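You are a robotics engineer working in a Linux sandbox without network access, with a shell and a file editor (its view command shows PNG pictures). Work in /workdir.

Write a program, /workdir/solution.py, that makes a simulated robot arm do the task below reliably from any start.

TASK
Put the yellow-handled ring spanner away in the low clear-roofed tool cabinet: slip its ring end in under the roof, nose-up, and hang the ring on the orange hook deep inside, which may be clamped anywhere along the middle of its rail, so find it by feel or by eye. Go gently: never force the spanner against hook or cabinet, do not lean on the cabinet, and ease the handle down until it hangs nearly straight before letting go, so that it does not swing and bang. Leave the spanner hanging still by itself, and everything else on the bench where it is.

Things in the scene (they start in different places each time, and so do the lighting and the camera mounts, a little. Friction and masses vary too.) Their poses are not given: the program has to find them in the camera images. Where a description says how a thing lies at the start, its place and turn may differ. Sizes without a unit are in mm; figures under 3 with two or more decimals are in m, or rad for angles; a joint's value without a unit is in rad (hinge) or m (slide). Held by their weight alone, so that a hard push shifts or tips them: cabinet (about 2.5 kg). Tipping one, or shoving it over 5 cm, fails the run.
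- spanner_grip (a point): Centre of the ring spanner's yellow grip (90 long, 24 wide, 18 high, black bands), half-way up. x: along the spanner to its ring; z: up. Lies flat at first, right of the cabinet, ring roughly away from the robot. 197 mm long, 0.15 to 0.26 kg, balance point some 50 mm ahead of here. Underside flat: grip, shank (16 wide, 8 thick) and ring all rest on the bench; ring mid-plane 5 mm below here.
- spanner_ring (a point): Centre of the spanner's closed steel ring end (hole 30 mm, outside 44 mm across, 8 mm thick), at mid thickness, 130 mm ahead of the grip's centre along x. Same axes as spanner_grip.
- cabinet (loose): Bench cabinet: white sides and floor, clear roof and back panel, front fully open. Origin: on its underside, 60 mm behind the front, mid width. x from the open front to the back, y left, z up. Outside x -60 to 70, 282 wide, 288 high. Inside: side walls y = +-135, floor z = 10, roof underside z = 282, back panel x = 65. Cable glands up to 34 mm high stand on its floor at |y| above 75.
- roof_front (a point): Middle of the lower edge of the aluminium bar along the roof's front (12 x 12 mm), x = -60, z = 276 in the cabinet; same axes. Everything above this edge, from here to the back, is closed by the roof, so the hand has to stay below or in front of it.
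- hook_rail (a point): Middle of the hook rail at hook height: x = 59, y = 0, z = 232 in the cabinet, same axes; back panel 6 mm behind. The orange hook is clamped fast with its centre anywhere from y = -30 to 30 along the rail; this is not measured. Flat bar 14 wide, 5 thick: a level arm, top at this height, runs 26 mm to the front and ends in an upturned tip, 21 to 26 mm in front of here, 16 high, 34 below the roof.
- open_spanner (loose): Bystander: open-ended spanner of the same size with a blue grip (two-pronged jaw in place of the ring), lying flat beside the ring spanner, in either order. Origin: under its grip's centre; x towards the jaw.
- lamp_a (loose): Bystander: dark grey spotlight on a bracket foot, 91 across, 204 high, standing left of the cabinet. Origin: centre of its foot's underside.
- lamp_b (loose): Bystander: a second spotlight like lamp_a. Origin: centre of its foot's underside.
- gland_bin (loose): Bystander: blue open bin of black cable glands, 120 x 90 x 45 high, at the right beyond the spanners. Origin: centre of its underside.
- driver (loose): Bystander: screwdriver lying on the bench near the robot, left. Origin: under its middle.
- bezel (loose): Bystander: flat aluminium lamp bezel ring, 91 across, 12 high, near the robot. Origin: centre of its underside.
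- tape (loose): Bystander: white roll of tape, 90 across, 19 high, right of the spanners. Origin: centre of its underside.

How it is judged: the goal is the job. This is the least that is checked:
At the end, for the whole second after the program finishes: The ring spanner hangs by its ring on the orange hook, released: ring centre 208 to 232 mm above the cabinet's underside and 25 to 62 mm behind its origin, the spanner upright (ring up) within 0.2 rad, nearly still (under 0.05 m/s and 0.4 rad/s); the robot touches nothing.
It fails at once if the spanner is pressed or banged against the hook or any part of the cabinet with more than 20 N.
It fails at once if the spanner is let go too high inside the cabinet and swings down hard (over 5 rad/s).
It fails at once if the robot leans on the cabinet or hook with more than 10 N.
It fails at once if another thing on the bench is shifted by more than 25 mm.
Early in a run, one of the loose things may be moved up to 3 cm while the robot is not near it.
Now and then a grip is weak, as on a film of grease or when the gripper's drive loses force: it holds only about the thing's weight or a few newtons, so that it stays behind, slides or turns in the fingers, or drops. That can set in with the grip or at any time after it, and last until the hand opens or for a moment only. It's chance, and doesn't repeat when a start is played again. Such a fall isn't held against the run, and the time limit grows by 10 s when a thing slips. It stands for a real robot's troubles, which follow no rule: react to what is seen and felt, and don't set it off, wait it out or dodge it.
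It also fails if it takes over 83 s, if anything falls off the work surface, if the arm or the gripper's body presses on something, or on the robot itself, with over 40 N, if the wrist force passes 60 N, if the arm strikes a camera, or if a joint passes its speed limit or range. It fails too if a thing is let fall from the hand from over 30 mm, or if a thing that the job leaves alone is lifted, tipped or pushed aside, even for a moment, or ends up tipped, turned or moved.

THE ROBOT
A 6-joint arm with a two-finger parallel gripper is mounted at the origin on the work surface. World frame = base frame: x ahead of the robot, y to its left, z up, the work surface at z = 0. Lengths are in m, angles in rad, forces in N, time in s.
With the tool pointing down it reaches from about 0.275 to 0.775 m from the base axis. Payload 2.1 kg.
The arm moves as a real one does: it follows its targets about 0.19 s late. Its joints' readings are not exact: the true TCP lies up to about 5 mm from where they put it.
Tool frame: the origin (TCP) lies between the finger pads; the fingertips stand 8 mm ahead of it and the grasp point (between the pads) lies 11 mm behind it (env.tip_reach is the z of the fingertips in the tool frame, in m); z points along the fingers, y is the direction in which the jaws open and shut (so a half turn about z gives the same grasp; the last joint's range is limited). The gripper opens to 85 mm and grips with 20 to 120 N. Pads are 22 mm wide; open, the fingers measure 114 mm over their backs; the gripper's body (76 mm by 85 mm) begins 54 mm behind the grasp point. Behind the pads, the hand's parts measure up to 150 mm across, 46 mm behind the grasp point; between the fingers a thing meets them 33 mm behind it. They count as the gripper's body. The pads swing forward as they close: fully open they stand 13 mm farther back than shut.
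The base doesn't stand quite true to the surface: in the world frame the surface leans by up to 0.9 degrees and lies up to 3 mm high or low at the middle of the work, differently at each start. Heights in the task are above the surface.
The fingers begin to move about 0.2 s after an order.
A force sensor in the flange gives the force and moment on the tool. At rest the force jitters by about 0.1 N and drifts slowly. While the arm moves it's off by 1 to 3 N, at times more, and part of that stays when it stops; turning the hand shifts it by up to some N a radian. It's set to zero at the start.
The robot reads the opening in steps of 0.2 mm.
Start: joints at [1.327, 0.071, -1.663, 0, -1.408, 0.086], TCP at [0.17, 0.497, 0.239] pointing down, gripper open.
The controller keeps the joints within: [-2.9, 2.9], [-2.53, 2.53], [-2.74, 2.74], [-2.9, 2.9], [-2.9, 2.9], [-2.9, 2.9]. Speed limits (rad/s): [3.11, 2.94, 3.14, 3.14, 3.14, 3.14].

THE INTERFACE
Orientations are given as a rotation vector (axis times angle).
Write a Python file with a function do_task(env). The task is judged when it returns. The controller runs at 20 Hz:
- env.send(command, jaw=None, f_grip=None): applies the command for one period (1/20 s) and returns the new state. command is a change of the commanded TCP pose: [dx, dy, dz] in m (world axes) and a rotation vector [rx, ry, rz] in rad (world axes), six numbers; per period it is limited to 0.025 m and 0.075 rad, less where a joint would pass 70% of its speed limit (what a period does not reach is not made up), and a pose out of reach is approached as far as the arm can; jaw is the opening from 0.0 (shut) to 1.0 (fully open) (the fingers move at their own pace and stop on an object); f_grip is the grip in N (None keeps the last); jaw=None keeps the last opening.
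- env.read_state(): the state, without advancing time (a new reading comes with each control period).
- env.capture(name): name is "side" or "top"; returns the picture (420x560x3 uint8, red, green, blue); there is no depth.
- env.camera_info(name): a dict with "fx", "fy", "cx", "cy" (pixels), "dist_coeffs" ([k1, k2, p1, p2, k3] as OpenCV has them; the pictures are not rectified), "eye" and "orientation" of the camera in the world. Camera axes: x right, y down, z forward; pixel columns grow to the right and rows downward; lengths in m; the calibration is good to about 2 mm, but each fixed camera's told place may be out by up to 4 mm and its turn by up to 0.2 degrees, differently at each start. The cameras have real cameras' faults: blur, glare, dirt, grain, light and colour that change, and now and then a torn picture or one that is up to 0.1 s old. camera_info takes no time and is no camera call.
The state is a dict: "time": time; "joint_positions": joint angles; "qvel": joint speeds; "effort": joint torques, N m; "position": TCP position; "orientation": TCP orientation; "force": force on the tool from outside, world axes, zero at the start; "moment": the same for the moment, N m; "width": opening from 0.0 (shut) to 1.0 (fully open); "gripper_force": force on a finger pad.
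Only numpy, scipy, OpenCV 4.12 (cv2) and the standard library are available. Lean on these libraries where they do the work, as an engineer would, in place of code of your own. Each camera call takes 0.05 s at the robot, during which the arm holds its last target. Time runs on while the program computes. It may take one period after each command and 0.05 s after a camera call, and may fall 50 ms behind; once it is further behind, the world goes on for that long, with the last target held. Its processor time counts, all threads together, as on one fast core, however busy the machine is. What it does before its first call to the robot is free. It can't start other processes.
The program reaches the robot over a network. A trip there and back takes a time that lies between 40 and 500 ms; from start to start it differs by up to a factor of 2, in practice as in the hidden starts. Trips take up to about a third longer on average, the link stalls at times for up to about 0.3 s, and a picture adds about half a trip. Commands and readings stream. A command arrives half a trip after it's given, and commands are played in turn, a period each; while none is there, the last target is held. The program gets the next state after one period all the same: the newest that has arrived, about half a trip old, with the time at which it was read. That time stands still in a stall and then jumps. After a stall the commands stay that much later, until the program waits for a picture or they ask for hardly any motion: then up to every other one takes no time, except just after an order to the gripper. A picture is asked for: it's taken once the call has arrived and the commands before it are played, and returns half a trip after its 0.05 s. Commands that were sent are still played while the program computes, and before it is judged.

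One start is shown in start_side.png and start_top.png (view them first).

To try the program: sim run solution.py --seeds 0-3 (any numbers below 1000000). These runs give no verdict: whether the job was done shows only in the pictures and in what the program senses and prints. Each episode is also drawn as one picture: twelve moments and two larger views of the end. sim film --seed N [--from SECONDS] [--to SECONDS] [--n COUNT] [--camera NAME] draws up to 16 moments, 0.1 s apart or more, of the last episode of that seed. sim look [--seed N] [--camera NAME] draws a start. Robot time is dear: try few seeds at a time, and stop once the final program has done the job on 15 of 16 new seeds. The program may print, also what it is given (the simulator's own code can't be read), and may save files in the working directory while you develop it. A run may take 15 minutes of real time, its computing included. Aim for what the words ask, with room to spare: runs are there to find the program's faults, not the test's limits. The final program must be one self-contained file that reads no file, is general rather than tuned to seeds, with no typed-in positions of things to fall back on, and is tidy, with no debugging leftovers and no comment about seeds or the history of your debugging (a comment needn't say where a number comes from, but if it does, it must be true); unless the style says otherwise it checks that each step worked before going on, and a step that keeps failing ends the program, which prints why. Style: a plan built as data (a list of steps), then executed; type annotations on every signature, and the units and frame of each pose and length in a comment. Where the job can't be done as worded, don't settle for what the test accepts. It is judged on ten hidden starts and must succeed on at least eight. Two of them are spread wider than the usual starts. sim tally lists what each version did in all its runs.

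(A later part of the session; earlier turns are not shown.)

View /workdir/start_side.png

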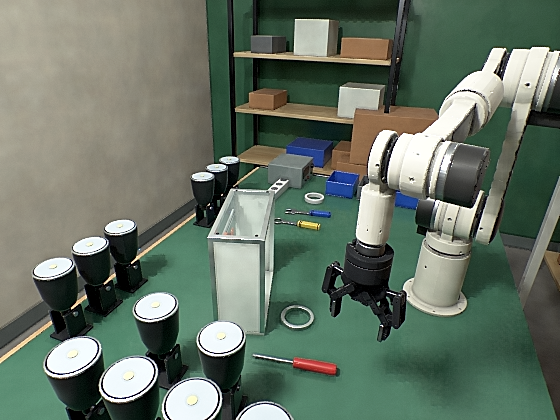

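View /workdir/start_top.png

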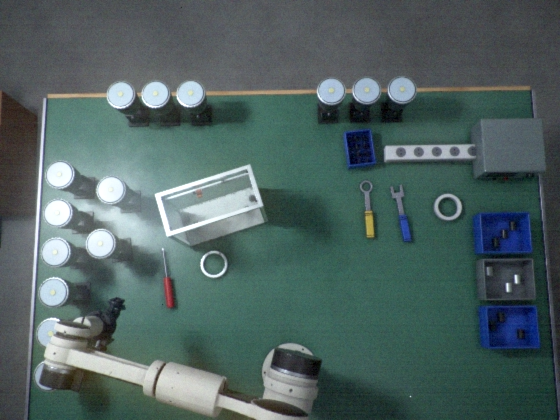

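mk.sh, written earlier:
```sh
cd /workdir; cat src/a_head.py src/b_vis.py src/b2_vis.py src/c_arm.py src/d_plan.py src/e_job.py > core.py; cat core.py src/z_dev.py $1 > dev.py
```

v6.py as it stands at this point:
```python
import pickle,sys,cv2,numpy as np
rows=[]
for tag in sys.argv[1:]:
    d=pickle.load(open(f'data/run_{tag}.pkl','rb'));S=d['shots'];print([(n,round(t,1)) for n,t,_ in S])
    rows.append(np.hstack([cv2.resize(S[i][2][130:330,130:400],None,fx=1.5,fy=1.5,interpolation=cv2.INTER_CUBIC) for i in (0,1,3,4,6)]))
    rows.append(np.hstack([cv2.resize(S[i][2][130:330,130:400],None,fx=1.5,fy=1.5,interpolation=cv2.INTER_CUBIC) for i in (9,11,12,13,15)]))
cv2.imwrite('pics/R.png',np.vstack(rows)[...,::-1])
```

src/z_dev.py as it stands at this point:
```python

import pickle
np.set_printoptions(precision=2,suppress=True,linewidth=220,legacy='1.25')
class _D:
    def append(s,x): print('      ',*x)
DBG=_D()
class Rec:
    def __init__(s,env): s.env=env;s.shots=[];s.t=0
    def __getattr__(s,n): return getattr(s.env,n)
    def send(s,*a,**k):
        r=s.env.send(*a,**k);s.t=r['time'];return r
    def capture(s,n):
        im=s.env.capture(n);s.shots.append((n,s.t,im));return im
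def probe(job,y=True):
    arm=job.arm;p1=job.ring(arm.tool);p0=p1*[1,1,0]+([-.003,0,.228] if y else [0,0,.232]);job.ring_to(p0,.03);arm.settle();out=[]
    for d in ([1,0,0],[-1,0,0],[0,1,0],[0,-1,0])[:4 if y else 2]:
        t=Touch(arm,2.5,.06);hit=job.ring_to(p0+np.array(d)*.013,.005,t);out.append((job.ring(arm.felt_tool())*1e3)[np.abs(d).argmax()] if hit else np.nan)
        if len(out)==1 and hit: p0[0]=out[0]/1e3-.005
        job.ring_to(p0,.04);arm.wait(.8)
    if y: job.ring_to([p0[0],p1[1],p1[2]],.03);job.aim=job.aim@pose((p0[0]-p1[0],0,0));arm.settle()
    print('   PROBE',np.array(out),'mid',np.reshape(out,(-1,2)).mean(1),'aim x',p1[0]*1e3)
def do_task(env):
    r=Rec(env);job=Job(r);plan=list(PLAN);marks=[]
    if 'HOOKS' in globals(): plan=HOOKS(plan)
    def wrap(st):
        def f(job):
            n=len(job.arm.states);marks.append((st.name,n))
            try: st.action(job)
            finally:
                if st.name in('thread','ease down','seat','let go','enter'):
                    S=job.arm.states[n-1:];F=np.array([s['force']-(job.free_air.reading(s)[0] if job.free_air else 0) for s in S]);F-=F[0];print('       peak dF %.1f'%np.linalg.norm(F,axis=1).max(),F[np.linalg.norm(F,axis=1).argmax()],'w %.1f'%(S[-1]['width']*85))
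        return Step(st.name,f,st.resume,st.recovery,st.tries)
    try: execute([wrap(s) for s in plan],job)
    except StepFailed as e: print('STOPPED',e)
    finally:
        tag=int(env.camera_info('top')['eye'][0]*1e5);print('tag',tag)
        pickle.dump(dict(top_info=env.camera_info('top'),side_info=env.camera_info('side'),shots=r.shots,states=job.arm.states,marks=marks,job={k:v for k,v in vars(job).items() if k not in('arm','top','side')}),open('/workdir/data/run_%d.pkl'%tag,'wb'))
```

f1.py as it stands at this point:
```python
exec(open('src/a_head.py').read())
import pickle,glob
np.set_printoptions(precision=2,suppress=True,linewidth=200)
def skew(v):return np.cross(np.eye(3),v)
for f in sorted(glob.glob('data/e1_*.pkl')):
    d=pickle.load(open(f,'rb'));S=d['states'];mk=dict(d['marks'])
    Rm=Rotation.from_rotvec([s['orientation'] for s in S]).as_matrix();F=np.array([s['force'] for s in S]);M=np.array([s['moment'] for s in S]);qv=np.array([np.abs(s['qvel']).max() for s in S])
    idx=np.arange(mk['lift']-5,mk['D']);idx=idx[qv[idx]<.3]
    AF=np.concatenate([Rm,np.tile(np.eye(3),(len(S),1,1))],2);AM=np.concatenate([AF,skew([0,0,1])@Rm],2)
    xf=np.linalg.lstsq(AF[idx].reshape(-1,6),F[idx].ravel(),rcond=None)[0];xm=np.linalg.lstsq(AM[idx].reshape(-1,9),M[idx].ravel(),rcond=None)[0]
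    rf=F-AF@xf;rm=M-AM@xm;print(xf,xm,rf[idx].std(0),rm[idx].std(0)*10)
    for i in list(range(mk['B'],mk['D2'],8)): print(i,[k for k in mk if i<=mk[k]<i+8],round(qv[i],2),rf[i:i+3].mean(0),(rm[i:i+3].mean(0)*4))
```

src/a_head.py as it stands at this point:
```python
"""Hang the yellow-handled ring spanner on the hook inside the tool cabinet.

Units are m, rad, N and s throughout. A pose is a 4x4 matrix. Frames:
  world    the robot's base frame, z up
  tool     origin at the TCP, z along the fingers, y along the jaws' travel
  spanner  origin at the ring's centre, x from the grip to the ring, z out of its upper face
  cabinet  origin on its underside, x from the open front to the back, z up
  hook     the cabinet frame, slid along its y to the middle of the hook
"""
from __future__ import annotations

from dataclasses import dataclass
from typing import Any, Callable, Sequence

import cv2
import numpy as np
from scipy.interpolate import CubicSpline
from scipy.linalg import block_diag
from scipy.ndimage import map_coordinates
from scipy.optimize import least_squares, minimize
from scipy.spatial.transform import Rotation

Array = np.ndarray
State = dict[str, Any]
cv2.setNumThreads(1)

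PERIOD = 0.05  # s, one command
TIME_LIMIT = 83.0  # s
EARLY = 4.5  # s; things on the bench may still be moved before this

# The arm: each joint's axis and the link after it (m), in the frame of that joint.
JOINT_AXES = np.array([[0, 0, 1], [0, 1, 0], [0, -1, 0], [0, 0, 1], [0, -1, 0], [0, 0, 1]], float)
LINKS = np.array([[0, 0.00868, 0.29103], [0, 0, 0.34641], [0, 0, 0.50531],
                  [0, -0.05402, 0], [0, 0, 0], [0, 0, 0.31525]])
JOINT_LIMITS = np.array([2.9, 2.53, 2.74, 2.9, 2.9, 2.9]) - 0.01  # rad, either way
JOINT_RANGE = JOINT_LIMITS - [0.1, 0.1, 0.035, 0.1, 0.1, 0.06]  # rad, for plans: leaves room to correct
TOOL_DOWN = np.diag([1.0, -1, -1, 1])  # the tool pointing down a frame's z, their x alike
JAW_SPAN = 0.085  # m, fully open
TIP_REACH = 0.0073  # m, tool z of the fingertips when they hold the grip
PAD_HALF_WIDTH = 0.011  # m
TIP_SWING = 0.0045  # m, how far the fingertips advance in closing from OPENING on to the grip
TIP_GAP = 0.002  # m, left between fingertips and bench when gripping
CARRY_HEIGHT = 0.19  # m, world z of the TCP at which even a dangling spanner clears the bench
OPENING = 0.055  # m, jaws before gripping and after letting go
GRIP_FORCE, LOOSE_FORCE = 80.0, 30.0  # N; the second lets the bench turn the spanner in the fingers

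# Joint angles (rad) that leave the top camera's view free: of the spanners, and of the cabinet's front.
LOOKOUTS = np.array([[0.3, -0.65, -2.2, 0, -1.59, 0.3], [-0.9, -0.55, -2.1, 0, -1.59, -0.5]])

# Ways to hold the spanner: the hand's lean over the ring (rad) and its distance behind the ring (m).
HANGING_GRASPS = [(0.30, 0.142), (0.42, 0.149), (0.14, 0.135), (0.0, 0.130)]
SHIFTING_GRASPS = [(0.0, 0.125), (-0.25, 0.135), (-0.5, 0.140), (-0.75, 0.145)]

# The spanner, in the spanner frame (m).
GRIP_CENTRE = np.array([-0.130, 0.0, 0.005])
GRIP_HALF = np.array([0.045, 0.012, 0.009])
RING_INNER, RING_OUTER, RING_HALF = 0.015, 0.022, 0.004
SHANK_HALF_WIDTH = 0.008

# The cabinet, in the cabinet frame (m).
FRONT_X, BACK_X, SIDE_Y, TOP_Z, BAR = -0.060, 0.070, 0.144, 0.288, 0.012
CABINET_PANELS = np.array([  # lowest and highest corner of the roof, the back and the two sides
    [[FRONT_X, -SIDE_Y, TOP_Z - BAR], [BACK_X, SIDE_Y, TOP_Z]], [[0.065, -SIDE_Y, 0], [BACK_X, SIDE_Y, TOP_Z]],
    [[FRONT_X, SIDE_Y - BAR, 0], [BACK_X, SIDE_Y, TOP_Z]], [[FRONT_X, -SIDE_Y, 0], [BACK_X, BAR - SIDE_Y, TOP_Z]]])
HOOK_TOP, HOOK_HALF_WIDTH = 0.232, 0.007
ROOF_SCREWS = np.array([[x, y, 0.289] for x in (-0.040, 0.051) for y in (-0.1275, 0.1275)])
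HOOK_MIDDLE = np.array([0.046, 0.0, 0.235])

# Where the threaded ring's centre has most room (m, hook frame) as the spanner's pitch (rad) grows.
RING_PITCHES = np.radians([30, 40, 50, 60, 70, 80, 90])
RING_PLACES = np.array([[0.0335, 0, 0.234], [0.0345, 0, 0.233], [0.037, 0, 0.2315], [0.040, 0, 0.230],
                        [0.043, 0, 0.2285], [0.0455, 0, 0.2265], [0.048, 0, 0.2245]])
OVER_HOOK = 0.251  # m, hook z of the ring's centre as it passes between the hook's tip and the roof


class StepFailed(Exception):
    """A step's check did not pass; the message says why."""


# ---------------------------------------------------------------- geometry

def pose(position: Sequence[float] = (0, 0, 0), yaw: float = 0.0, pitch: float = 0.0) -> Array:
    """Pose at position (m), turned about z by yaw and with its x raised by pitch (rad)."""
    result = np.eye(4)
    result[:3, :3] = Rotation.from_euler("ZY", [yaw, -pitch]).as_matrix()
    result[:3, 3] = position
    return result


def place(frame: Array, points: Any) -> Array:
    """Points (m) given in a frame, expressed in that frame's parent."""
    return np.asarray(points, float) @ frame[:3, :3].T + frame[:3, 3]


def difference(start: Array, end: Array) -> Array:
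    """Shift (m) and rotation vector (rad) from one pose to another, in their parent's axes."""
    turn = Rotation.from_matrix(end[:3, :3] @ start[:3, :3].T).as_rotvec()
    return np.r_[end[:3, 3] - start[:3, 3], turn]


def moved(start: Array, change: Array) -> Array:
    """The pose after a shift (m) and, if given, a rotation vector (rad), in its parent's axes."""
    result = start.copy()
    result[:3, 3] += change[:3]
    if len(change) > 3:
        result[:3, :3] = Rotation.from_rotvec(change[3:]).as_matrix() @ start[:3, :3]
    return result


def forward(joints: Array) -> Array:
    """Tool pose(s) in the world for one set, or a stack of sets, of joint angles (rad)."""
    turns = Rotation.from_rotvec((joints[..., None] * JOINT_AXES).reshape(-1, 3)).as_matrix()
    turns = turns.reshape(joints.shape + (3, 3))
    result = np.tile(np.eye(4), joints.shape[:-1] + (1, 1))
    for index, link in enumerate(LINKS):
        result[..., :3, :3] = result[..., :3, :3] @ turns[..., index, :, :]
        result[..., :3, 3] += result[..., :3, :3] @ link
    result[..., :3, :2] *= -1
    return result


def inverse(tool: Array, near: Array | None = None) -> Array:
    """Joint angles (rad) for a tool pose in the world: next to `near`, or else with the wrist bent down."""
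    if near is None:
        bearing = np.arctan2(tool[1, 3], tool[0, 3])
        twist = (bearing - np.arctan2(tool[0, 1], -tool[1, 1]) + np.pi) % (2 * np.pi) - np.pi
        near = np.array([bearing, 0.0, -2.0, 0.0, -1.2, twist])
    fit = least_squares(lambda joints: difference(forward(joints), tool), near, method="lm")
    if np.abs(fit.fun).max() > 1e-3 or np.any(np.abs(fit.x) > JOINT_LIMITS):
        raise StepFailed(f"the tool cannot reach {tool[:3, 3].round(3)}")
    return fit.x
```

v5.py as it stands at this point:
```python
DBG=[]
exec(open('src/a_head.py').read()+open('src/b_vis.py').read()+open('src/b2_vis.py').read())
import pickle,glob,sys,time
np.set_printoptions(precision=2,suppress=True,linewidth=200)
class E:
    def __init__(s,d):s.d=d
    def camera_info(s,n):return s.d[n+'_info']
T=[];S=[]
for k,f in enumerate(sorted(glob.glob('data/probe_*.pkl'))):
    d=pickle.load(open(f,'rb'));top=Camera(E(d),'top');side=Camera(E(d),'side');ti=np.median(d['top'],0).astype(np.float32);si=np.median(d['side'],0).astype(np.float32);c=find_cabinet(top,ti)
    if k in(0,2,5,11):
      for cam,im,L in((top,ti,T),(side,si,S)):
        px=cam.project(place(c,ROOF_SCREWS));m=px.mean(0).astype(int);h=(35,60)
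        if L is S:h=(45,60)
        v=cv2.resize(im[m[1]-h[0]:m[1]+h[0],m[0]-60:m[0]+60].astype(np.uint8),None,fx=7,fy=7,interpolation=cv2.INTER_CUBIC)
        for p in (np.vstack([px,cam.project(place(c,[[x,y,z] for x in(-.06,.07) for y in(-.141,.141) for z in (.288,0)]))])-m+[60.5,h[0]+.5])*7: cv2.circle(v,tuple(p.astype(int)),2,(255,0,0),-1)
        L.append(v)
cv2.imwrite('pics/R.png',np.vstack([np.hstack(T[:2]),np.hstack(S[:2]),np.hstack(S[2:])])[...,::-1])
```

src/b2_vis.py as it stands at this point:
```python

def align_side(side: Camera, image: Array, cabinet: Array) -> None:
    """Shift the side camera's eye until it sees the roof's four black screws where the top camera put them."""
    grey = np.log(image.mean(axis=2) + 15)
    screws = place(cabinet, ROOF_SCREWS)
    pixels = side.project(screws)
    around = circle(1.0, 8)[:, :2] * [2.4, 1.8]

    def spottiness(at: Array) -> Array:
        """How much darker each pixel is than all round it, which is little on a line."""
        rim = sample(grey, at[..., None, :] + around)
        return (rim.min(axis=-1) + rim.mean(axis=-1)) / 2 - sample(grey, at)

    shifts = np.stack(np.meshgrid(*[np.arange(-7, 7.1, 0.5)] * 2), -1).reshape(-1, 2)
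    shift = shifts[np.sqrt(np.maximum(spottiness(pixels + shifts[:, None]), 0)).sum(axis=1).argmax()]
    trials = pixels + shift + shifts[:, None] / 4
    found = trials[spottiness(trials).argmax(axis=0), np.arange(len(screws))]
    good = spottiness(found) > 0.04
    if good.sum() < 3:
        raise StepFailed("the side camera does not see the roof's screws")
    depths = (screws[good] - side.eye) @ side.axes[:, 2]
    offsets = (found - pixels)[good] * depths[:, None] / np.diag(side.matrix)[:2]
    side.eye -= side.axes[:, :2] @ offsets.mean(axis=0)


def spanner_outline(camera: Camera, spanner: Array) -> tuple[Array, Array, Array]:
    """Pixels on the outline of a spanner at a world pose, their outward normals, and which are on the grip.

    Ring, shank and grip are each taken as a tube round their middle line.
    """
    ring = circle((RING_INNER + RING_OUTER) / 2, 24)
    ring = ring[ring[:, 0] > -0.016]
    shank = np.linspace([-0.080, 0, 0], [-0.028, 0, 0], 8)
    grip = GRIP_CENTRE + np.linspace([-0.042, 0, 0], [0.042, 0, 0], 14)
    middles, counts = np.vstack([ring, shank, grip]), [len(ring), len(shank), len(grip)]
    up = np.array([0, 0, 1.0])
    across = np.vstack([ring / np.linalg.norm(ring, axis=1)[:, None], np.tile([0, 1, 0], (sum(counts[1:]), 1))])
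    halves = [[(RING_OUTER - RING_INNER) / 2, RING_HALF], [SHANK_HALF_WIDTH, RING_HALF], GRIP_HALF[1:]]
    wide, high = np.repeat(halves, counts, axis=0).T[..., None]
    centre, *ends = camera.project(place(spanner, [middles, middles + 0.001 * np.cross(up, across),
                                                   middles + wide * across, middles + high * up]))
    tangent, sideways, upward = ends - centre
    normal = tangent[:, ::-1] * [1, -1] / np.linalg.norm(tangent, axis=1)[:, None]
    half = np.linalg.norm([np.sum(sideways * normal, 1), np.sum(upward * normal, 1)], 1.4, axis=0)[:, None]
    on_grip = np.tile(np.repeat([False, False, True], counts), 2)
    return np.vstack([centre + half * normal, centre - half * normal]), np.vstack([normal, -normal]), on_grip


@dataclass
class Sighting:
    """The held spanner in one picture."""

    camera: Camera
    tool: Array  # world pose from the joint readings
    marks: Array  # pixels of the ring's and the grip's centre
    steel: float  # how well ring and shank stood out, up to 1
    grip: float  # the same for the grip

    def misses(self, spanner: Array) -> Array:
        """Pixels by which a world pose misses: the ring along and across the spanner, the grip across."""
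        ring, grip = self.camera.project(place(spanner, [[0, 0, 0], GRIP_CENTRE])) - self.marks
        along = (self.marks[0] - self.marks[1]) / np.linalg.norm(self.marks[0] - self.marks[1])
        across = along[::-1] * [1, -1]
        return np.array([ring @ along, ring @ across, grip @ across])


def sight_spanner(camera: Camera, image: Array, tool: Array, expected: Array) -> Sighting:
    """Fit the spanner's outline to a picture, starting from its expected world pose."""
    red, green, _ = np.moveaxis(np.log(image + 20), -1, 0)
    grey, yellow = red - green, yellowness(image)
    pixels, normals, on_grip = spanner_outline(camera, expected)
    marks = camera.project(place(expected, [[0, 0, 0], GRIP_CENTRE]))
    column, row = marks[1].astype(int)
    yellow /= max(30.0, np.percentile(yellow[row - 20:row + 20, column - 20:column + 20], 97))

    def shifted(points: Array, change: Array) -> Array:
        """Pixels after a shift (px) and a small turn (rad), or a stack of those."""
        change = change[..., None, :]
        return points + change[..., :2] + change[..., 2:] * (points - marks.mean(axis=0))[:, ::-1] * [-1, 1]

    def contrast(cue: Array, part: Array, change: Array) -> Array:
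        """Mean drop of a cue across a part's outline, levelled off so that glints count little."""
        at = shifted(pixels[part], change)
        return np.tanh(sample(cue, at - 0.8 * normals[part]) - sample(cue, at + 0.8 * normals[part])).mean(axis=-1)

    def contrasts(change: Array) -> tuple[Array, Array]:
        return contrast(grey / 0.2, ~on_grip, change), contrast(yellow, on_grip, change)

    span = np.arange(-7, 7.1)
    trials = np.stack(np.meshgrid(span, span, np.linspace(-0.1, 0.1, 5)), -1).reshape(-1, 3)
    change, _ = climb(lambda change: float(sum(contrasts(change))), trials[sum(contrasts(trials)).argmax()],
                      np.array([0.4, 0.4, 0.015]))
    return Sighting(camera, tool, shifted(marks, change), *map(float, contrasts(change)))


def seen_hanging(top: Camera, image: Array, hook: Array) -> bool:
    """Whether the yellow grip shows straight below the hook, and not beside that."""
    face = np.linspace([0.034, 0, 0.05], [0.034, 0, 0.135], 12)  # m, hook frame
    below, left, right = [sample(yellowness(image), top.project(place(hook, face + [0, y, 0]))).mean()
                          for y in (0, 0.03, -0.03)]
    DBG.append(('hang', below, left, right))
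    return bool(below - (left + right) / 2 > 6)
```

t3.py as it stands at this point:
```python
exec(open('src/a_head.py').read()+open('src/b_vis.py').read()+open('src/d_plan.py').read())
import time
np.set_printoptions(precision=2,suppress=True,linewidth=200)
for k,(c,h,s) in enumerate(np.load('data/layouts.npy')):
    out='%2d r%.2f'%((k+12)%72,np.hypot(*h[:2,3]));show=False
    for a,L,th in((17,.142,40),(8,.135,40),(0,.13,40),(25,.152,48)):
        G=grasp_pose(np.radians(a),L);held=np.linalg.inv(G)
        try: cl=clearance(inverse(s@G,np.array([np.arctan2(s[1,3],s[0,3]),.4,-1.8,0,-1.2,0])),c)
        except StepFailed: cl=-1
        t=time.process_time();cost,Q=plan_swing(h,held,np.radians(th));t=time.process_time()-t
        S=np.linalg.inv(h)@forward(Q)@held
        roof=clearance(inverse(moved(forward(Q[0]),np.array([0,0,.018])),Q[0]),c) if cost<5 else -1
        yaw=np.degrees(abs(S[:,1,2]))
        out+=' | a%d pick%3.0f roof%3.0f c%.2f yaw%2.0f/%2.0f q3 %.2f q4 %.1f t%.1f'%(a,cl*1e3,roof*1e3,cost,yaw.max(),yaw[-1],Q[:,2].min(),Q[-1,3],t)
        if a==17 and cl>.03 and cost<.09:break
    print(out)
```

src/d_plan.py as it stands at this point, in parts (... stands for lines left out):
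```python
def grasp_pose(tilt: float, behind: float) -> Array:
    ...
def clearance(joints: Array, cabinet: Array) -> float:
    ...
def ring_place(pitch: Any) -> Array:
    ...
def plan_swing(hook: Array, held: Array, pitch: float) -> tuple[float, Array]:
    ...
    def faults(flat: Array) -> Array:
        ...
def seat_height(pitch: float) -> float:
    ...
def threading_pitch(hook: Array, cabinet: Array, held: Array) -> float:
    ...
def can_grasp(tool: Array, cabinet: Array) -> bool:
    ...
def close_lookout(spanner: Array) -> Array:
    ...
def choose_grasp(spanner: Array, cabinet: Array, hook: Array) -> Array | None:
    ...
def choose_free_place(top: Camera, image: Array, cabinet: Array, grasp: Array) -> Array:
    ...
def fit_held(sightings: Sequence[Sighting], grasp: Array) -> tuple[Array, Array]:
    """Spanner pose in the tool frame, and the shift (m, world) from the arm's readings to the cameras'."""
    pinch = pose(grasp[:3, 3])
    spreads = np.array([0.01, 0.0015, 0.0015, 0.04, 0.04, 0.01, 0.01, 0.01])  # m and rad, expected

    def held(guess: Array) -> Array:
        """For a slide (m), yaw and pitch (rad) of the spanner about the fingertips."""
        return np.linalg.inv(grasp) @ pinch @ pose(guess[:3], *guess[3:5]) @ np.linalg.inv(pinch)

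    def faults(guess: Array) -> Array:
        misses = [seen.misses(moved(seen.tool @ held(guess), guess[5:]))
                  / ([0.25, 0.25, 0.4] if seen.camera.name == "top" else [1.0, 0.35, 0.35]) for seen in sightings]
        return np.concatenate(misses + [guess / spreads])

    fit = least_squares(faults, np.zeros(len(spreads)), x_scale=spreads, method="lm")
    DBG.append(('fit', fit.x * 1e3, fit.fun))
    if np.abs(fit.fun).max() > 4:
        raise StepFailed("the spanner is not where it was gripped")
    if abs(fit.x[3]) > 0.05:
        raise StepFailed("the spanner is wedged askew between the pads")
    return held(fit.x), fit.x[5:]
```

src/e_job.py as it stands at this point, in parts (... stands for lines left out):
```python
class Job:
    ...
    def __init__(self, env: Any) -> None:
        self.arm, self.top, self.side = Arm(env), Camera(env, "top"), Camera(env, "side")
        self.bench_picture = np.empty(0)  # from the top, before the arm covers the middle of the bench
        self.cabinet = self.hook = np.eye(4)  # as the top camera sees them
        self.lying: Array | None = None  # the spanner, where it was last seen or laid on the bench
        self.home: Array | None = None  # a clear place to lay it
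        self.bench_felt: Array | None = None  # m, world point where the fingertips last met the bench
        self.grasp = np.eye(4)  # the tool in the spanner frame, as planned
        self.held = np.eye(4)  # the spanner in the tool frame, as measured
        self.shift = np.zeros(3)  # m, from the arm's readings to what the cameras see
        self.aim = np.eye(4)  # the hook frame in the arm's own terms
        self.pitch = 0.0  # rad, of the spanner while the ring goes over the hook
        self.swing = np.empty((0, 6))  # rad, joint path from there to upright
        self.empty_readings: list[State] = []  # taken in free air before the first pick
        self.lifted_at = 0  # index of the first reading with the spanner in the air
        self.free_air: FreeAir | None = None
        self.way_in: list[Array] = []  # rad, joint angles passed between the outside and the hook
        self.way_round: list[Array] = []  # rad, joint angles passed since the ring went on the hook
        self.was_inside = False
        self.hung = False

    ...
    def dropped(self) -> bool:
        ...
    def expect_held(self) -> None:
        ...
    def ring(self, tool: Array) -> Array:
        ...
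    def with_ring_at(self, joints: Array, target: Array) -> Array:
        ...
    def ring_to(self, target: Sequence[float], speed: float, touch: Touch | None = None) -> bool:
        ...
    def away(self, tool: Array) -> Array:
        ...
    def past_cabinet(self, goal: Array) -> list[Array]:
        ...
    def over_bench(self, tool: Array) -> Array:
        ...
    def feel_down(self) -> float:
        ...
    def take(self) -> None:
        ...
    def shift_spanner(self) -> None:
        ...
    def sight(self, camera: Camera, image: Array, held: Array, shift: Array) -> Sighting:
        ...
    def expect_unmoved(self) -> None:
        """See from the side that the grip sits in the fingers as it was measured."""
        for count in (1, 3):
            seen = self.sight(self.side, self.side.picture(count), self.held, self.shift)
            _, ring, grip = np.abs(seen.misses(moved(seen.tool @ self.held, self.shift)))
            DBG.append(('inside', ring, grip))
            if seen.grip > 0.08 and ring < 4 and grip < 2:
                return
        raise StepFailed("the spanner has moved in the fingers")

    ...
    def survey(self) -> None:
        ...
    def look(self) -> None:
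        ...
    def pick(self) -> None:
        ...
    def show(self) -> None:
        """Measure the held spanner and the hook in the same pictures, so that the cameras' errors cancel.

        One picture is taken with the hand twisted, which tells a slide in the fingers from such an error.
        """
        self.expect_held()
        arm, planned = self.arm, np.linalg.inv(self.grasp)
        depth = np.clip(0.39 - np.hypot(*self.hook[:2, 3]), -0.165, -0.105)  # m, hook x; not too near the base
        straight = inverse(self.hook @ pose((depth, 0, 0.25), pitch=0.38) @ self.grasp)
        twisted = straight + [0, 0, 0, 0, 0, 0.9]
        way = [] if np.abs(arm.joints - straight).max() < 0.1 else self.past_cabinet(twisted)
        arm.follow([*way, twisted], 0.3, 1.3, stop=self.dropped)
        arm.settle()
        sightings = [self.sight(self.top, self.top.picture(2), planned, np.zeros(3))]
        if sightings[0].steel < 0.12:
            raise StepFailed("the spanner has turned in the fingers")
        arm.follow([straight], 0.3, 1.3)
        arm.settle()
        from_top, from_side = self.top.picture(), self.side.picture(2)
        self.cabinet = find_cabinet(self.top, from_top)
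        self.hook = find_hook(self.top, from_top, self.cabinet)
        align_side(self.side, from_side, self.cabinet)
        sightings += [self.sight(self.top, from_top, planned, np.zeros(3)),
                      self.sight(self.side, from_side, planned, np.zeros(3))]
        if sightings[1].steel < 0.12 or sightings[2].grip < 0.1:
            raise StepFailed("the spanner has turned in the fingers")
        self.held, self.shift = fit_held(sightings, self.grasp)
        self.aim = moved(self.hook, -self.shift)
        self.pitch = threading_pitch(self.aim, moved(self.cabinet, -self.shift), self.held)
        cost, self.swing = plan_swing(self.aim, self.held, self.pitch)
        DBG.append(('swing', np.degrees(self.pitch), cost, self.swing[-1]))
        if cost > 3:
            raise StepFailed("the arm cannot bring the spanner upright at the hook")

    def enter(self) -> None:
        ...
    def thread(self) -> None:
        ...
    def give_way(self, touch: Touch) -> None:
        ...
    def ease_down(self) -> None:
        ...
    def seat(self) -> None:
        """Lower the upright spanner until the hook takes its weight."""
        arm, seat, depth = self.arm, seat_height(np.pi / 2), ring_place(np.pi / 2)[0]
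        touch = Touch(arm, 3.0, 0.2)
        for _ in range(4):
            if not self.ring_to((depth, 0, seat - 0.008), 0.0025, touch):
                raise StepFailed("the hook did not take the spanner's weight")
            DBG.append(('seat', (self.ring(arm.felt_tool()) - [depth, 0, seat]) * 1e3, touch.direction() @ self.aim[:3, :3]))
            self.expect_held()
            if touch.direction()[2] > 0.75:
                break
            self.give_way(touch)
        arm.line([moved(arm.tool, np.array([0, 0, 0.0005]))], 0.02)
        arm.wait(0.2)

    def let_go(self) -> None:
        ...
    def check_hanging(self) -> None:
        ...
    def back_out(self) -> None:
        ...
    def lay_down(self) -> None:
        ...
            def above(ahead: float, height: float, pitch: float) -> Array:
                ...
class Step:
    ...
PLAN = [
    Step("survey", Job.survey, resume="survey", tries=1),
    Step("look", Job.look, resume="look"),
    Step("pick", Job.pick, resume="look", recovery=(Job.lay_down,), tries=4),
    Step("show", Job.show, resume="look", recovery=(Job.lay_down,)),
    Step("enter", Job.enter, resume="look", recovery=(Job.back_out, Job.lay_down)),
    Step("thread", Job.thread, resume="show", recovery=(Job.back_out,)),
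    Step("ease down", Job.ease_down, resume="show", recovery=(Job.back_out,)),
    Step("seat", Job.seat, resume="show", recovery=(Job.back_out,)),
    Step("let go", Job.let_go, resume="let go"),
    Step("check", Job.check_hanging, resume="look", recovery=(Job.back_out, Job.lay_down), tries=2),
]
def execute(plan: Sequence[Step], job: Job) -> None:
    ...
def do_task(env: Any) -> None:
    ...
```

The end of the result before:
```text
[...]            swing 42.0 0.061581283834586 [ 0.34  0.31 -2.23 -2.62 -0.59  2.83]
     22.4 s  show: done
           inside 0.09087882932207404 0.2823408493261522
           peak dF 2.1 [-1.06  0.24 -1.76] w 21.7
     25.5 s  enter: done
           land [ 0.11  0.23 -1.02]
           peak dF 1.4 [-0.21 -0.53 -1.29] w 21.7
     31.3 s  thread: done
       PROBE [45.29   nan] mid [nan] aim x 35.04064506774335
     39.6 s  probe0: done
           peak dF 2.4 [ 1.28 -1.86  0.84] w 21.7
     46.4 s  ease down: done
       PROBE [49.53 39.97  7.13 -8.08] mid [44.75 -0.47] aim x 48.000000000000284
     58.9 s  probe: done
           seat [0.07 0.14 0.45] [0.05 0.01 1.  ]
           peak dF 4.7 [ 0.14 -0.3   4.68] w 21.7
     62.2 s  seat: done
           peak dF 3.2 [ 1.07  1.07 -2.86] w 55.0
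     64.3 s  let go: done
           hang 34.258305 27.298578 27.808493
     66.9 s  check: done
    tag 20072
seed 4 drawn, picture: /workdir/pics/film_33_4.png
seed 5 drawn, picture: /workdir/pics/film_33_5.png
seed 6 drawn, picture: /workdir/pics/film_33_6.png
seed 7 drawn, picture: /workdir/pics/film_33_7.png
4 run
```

```bash
cd /workdir; ls -t data | head -4; python3 - <<'E'
import pickle,glob,os,numpy as np
np.set_printoptions(precision=2,suppress=True,linewidth=220)
for f in sorted(glob.glob('data/run_*'),key=os.path.getmtime)[-4:]:
    d=pickle.load(open(f,'rb'));print(f,d['states'][-1]['time'])
E
cat > v7.py <<'E'
DBG=[]
exec(open('core.py').read())
import pickle,sys,glob
class E:
    def __init__(s,d):s.d=d
    def camera_info(s,n):return s.d[n+'_info']
V=[]
for f in sorted(glob.glob('data/run_*')):
    d=pickle.load(open(f,'rb'));top=Camera(E(d),'top');im=np.median([s[2] for s in d['shots'][-3:]],0).astype(np.float32);h=d['job']['hook']
    if d['shots'][-1][0]!='top':continue
    c=top.project(place(h,[.034,0,.12])).astype(int);v=cv2.resize(im[c[1]-25:c[1]+25,c[0]-20:c[0]+20].astype(np.uint8),None,fx=6,fy=6,interpolation=cv2.INTER_CUBIC);V.append(v)
    face = np.linspace([0.034, 0, 0.045], [0.034, 0, 0.15], 12)
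    b,l,r=[sample(yellowness(im),top.project(place(h,face+[0,y,0]))) for y in(0,.025,-.025)];print((b-np.maximum(l,r)).round())
cv2.imwrite('pics/R.png',np.hstack(V)[...,::-1])
E
python3 v7.py; sim film --seed 5 --from 12 --to 21 --n 12
```

View /workdir/pics/R.png

```text
run_20072.pkl
run_27118.pkl
run_23158.pkl
run_21070.pkl
data/run_21070.pkl 80.6167
picture: /workdir/pics/part_2_5.png
Traceback (most recent call last):
  File "<stdin>", line 4, in <module>
ModuleNotFoundError: No module named 'program'
Traceback (most recent call last):
  File "/workdir/v7.py", line 9, in <module>
    d=pickle.load(open(f,'rb'));top=Camera(E(d),'top');im=np.median([s[2] for s in d['shots'][-3:]],0).astype(np.float32);h=d['job']['hook']
ModuleNotFoundError: No module named 'program'
```

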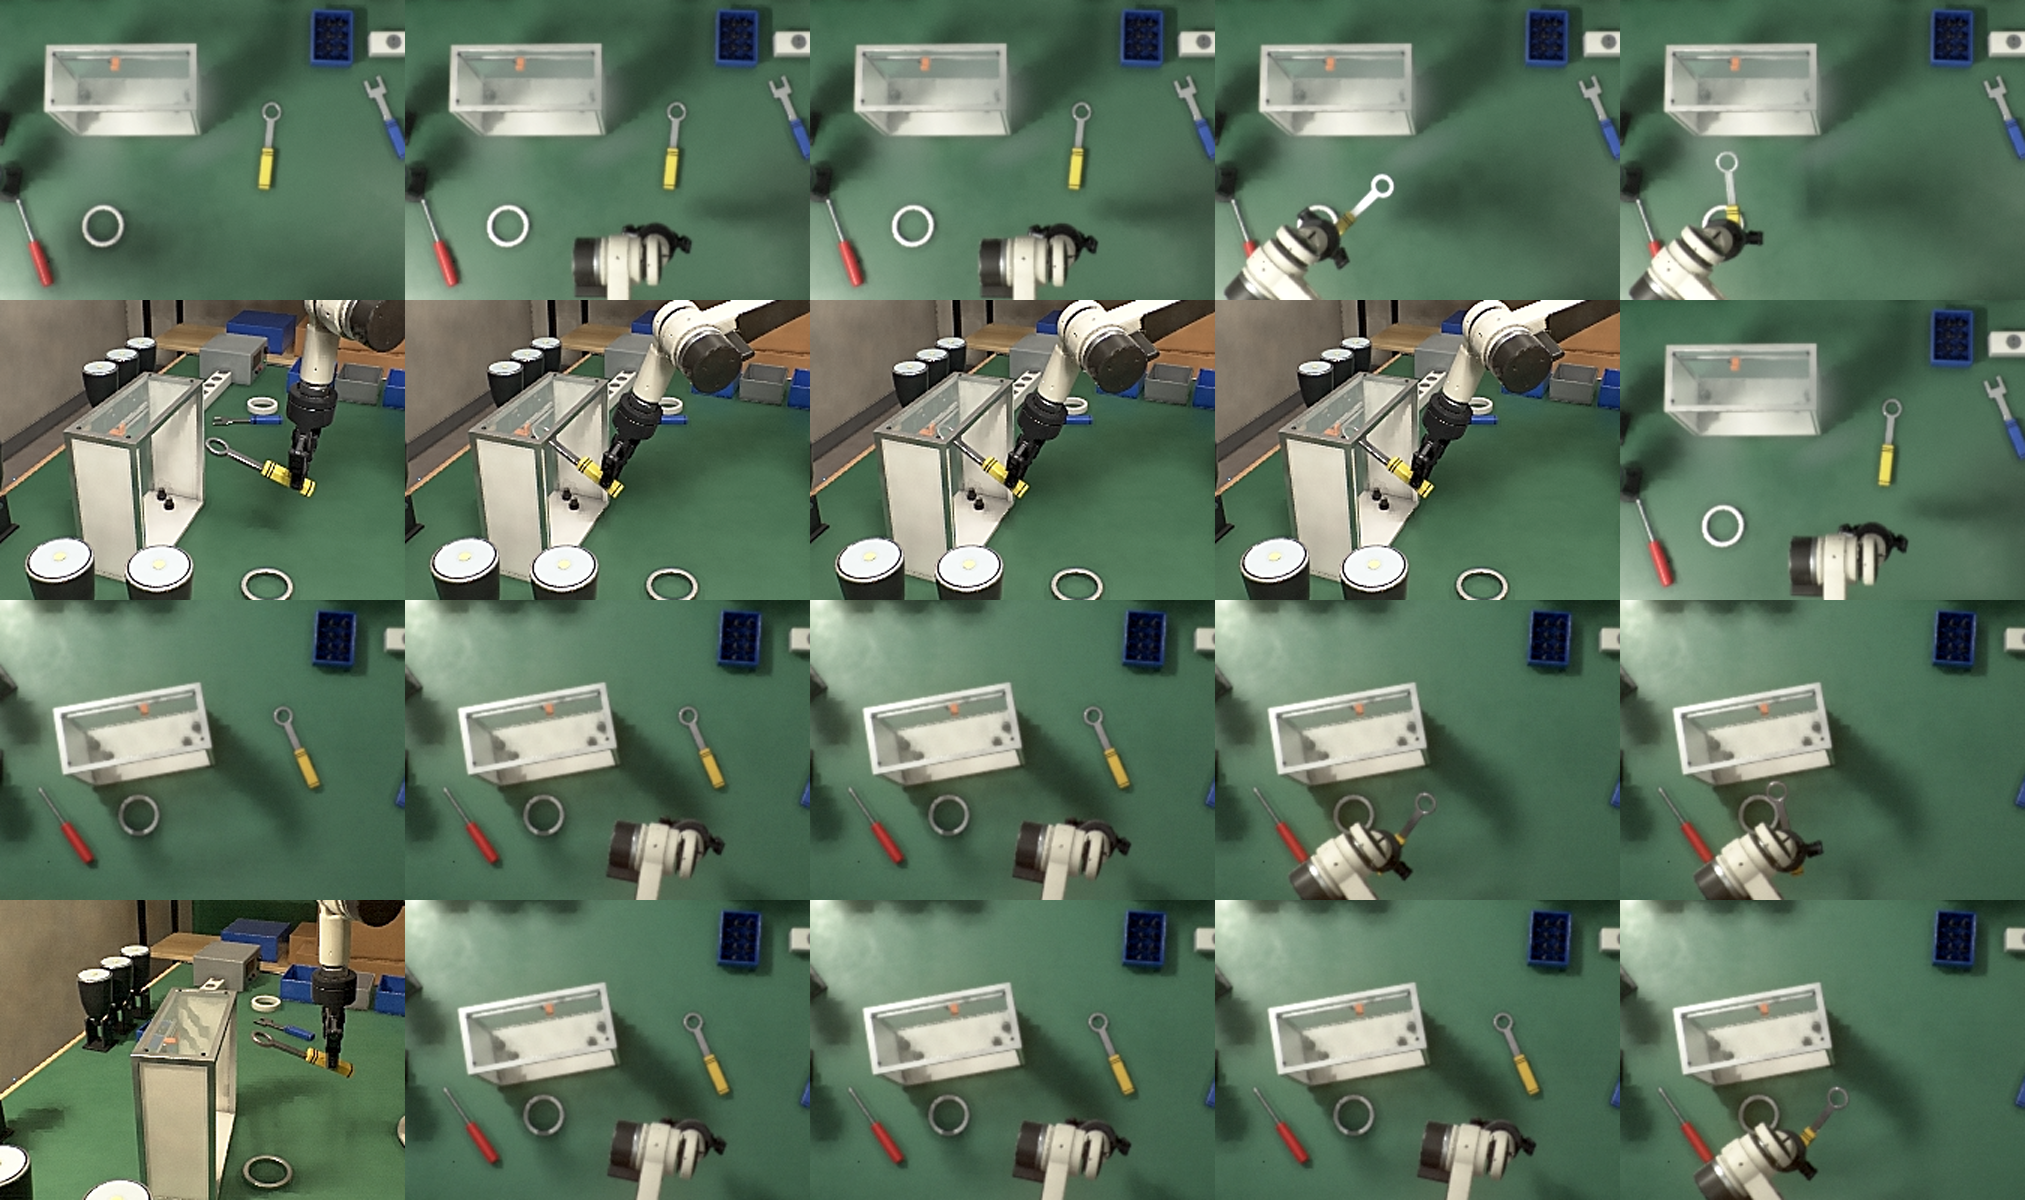

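```bash
cd /workdir; echo "class FreeAir: pass" > program.py; sed -i "s/not in('arm','top','side')/not in('arm','top','side','free_air','empty_readings')/" src/z_dev.py; python3 v7.py
```

View /workdir/pics/R.png

```text
[ 2.  3.  4.  4.  3.  3.  3.  5.  9. 14. 21. 25.]
[ 1.  2.  3.  5.  7.  8.  8.  9. 10. 13. 19. 24.]
[ 5.  6.  8.  9.  9.  9.  9.  6.  7. 11. 18. 25.]
[ 4.  8. 13. 20. 24. 26. 27. 28. 29. 33. 39. 44.]
[13. 17. 20. 22. 23. 24. 23. 24. 29. 34. 36. 34.]
[32. 43. 52. 57. 60. 60. 60. 62. 66. 71. 74. 73.]
[18. 22. 24. 26. 27. 30. 34. 37. 41. 43. 43. 42.]
```

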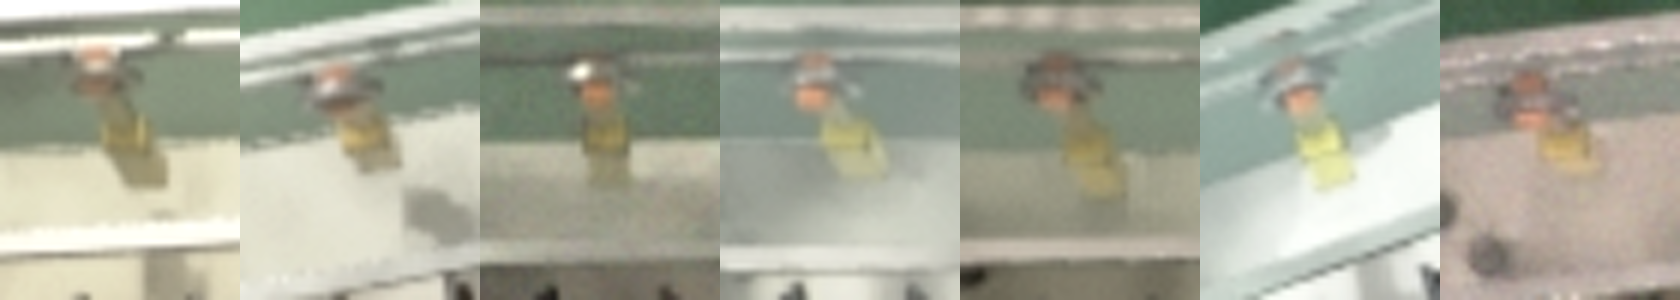

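```bash
cd /workdir; python3 - <<'E'
import re
s=open('src/a_head.py').read()
i=s.index('RING_PLACES =');j=s.index('OVER_HOOK =')
s=s[:i]+'''RING_PLACES = np.array([[0.0340, 0, 0.234], [0.0350, 0, 0.233], [0.0370, 0, 0.2315], [0.0393, 0, 0.230],
                        [0.0413, 0, 0.228], [0.0430, 0, 0.226], [0.0447, 0, 0.224]])
'''+s[j:]
open('src/a_head.py','w').write(s)
s=open('src/b2_vis.py').read()
i=s.index('def seen_hanging')
s=s[:i]+'''def seen_hanging(top: Camera, image: Array, hook: Array) -> bool:
    """Whether the upper end of the yellow grip shows straight below the hook, and not beside that."""
    end = np.linspace([0.033, 0, 0.133], [0.041, 0, 0.133], 4)  # m, hook frame
    yellow = yellowness(image)
    below, left, right = [sample(yellow, top.project(place(hook, end + [0, y, 0]))).mean() for y in (0, 0.025, -0.025)]
    DBG.append(('hang', below, left, right))
    return bool(below - max(left, right) > 7)

'''
open('src/b2_vis.py','w').write(s)
s=open('src/d_plan.py').read()
s=s.replace('''    if abs(fit.x[3]) > 0.05:
        raise StepFailed("the spanner is wedged askew between the pads")
''','')
open('src/d_plan.py','w').write(s)
s=open('src/e_job.py').read()
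s=s.replace('''        self.aim = moved(self.hook, -self.shift)
''','''        self.held_width = arm.states[-1]["width"]
        askew = np.abs(difference(np.eye(4), self.grasp @ self.held)[4:]).max()
        if askew > 0.045 and arm.states[-1]["time"] < TIME_LIMIT - REGRASP_TIME:
            raise StepFailed("the spanner sits askew in the fingers")
        self.aim = moved(self.hook, -self.shift)
''')
s=s.replace('''        self.shift = np.zeros(3)''','''        self.held_width = 0.0  # the jaws' opening then, as a share of their span
        self.shift = np.zeros(3)''')
s=s.replace('''            if seen.grip > 0.08 and ring < 4 and grip < 2:''','''            squeeze = abs(self.arm.states[-1]["width"] - self.held_width) * JAW_SPAN
            if seen.grip > 0.08 and ring < 4.5 and grip < 2.5 and squeeze < 0.00035:  # px, px, m''')
s=s.replace("seat - 0.008), 0.0025, touch","seat - 0.015), 0.0027, touch")
open('src/e_job.py','w').write(s)
s=open('src/a_head.py').read()
s=s.replace("EARLY =","REGRASP_TIME = 42.0  # s, about what it takes to lay the spanner down and still hang it\nEARLY =")
open('src/a_head.py','w').write(s)
E
sh mk.sh; cat > r.sh <<'E'
sim run ${2:-dev.py} --seeds $1 | grep -v -e printed -e 'survey: done' -e drawn | sed -e 's/(forces smoothed.*limit)//' -e 's/\(\.[0-9][0-9]\)[0-9]\+/\1/g' -e 's/^ *//' | awk '/^seed/{printf "\n"} /^seed|^peaks|: /{print;next} {printf "%s | ",$0}'
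E
sh r.sh 5,10,13,29,63,67
```

```text

seed 5: ran (45.13 s, 0.57 s of it while the program computed)
peaks : {'wrist_N': 19.67, 'joint_speed': 0.44}
4.5 s  look: done
bench -0.76 tilt 0.29 | 14.7 s  pick: done
top 0.65 0.26 | top 0.41 0.23 | side 0.66 0.24 | fit [ 6.58 -0.22 -0.15  5.44  2.82  0.21 -0.75 -4.33] [ 0.04 -0.06  0.26 -0.21  0.02 -0.05  0.42  0.07 -0.08  0.66 -0.15 -0.1   0.14  0.07  0.02 -0.08 -0.43] | swing 38.0 0.07 [ 0.63  0.27 -2.46 -2.35 -0.95  2.83] | 21.3 s  show: done
side 0.17 0.29 | inside 0.43 0.42 | peak dF 2.3 [-2.16  0.76 -0.27] w 21.7 | 24.2 s  enter: done
land [0.09 0.21 2.15] | peak dF 1.2 [0.4  1.08 0.19] w 21.7 | 29.3 s  thread: done
peak dF 1.9 [ 0.16 -0.64 -1.8 ] w 21.7 | 35.5 s  ease down: done
seat [ 0.1   0.24 -1.06] [ 0.14 -0.16  0.98] | peak dF 4.7 [0.25 0.43 4.71] w 21.7 | 39.0 s  seat: done
peak dF 3.7 [ 1.14  0.43 -3.47] w 55.0 | 41.1 s  let go: done
hang 58.06 0.0 0.02 | 43.7 s  check: done
tag 22482 | 
seed 10: ran (45.39 s, 0.57 s of it while the program computed)
peaks : {'wrist_N': 27.73, 'joint_speed': 0.44}
4.5 s  look: done
bench 2.91 tilt 0.40 | 15.0 s  pick: done
top 0.51 0.22 | top 0.51 0.18 | side 0.55 0.3 | fit [  4.98  -0.1   -0.1  -10.08   4.12  -0.25   0.22  -2.13] [ 0.01  0.32 -0.41 -0.22 -0.32  0.45  0.6   0.1  -0.07  0.5  -0.07 -0.07 -0.25  0.1  -0.03  0.02 -0.21] | swing 38.0 0.07 [ 0.34  0.22 -2.4  -2.58 -0.67  2.83] | 21.4 s  show: done
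side 0.02 0.26 | inside 0.35 0.11 | peak dF 2.2 [-1.54  1.43 -0.6 ] w 21.7 | 24.4 s  enter: done
land [0.12 0.22 3.66] | peak dF 1.7 [ 1.44 -0.07  0.95] w 21.7 | 29.1 s  thread: done
peak dF 2.3 [-2.26 -0.41 -0.45] w 21.7 | 35.9 s  ease down: done
seat [ 0.14  0.15 -0.82] [-0.04 -0.07  1.  ] | peak dF 5.3 [0.06 0.06 5.25] w 21.7 | 39.1 s  seat: done
peak dF 4.4 [ 0.07 -0.04 -4.41] w 55.0 | 41.2 s  let go: done
hang 68.43 7.89 10.79 | 44.0 s  check: done
tag 26856 | 
seed 13: ran (45.67 s, 0.89 s of it while the program computed)
peaks : {'wrist_N': 41.46, 'joint_speed': 0.4}
4.5 s  look: done
bench 3.43 tilt -0.0 | 14.7 s  pick: done
top 0.52 0.23 | top 0.51 0.23 | side 0.6 0.35 | fit [ -5.11   0.26  -0.17 -19.91   7.86   8.66   2.42  -4.46] [-0.03 -0.05 -0.14  0.14  0.11 -0.07 -0.29  0.01 -0.1  -0.51  0.17 -0.11 -0.5   0.2   0.87  0.24 -0.45] | swing 38.0 0.01 [ 0.2   0.51 -2.35  0.11  1.28 -0.05] | 21.2 s  show: done
side 0.07 0.34 | inside 1.09 0.00 | peak dF 2.2 [ 0.26  1.64 -1.37] w 21.9 | 24.5 s  enter: done
land [0.16 0.18 0.14] | peak dF 2.1 [1.29 0.13 1.65] w 21.9 | 29.9 s  thread: done
peak dF 2.7 [2.   0.1  1.83] w 21.9 | 35.2 s  ease down: done
seat [ 0.16  0.17 -2.39] [0.13 0.03 0.99] | peak dF 5.4 [ 0.76 -0.37  5.34] w 21.9 | 39.0 s  seat: done
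peak dF 4.7 [ 0.26  0.54 -4.69] w 55.0 | 41.2 s  let go: done
hang 47.86 9.96 8.78 | 44.2 s  check: done
tag 26421 | 
seed 29: ran (64.4 s, 1.51 s of it while the program computed)
peaks : {'wrist_N': 39.49, 'joint_speed': 0.41}
8.0 s  look: done
bench 5.47 tilt -0.24 | bench 6.38 tilt 0.29 | 36.9 s  pick: done
top 0.51 0.13 | top 0.43 0.12 | side 0.31 0.26 | fit [ 1.59  0.18 -0.04  9.61 18.47 -1.4  -0.78 -1.22] [-0.08 -0.29  0.46 -0.06  0.21 -0.44  0.47  0.18 -0.15  0.16  0.12 -0.02  0.24  0.46 -0.14 -0.08 -0.12] | swing 38.0 0.02 [ 0.28  0.16 -2.49  0.26  0.77 -0.12] | 42.2 s  show: done
side 0.0 0.28 | inside 1.43 0.26 | peak dF 1.9 [-0.74  1.47 -0.93] w 21.7 | 45.1 s  enter: done
land [0.13 0.17 2.58] | peak dF 1.4 [0.4  0.6  1.22] w 21.7 | 49.9 s  thread: done
peak dF 2.1 [ 0.45 -1.36 -1.55] w 21.7 | 55.3 s  ease down: done
seat [ 0.19  0.06 -0.04] [ 0.22 -0.16  0.96] | peak dF 4.9 [ 0.78 -0.29  4.82] w 21.7 | 58.1 s  seat: done
peak dF 4.2 [ 0.91  0.65 -4.04] w 55.0 | 60.2 s  let go: done
hang 68.54 42.99 41.10 | 63.0 s  check: done
tag 24742 | 
seed 63: ran (45.34 s, 0.87 s of it while the program computed)
peaks : {'wrist_N': 25.41, 'joint_speed': 0.41}
4.5 s  look: done
bench 5.98 tilt 0.40 | 14.6 s  pick: done
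top 0.5 0.19 | top 0.4 0.18 | side 0.43 0.25 | fit [ 8.23 -0.48 -0.2  38.6  -4.23 -3.39 -7.51 -4.5 ] [ 0.06  0.01  0.25 -0.27 -0.15  0.27  0.56  0.03 -0.04  0.82 -0.32 -0.13  0.96 -0.11 -0.34 -0.75 -0.45] | swing 38.0 0.07 [ 0.58 -0.02 -2.56  0.62  0.63 -0.33] | 22.1 s  show: done
side 0.05 0.23 | inside 2.48 0.34 | peak dF 2.1 [-1.   -1.45  1.08] w 21.9 | 24.9 s  enter: done
land [0.11 0.06 1.88] | peak dF 1.7 [ 0.82 -0.13  1.43] w 21.9 | 29.8 s  thread: done
peak dF 2.3 [ 0.3  -0.78 -2.16] w 21.9 | 35.8 s  ease down: done
seat [ 0.22 -0.14 -0.53] [ 0.17 -0.12  0.98] | peak dF 6.5 [ 0.51 -0.11  6.51] w 21.9 | 38.8 s  seat: done
peak dF 5.0 [ 1.07  0.14 -4.93] w 55.0 | 40.9 s  let go: done
hang 33.32 22.68 21.66 | 43.8 s  check: done
tag 26076 | 
seed 67: ran (48.09 s, 0.73 s of it while the program computed)
peaks : {'wrist_N': 19.5, 'joint_speed': 0.4}
4.5 s  look: done
bench -0.41 tilt 0.40 | 15.6 s  pick: done
top 0.53 0.19 | top 0.5 0.15 | side 0.6 0.28 | fit [ 3.58 -0.36 -0.17 -3.76  4.54  2.04  0.22 -5.65] [ 0.11  0.01  0.13 -0.22 -0.03  0.12  0.29  0.04 -0.08  0.36 -0.24 -0.12 -0.09  0.11  0.2   0.02 -0.56] | swing 40.0 0.06 [ 0.39  0.26 -2.33 -2.6  -0.64  2.83] | 22.8 s  show: done
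side 0.06 0.25 | inside 0.47 0.09 | peak dF 1.9 [-1.02  0.18  1.54] w 21.7 | 25.9 s  enter: done
land [0.14 0.23 0.05] | peak dF 1.5 [ 1.18 -0.08  0.99] w 21.7 | 31.5 s  thread: done
peak dF 2.2 [-1.9   0.04 -1.17] w 21.7 | 38.4 s  ease down: done
seat [ 0.16  0.12 -0.07] [ 0.25 -0.06  0.97] | peak dF 4.2 [ 0.08 -0.28  4.22] w 21.7 | 41.4 s  seat: done
peak dF 2.7 [ 0.88 -0.62 -2.5 ] w 55.0 | 43.6 s  let go: done
hang 61.18 9.98 13.17 | 46.6 s  check: done
tag 24229 | 6 run |
```

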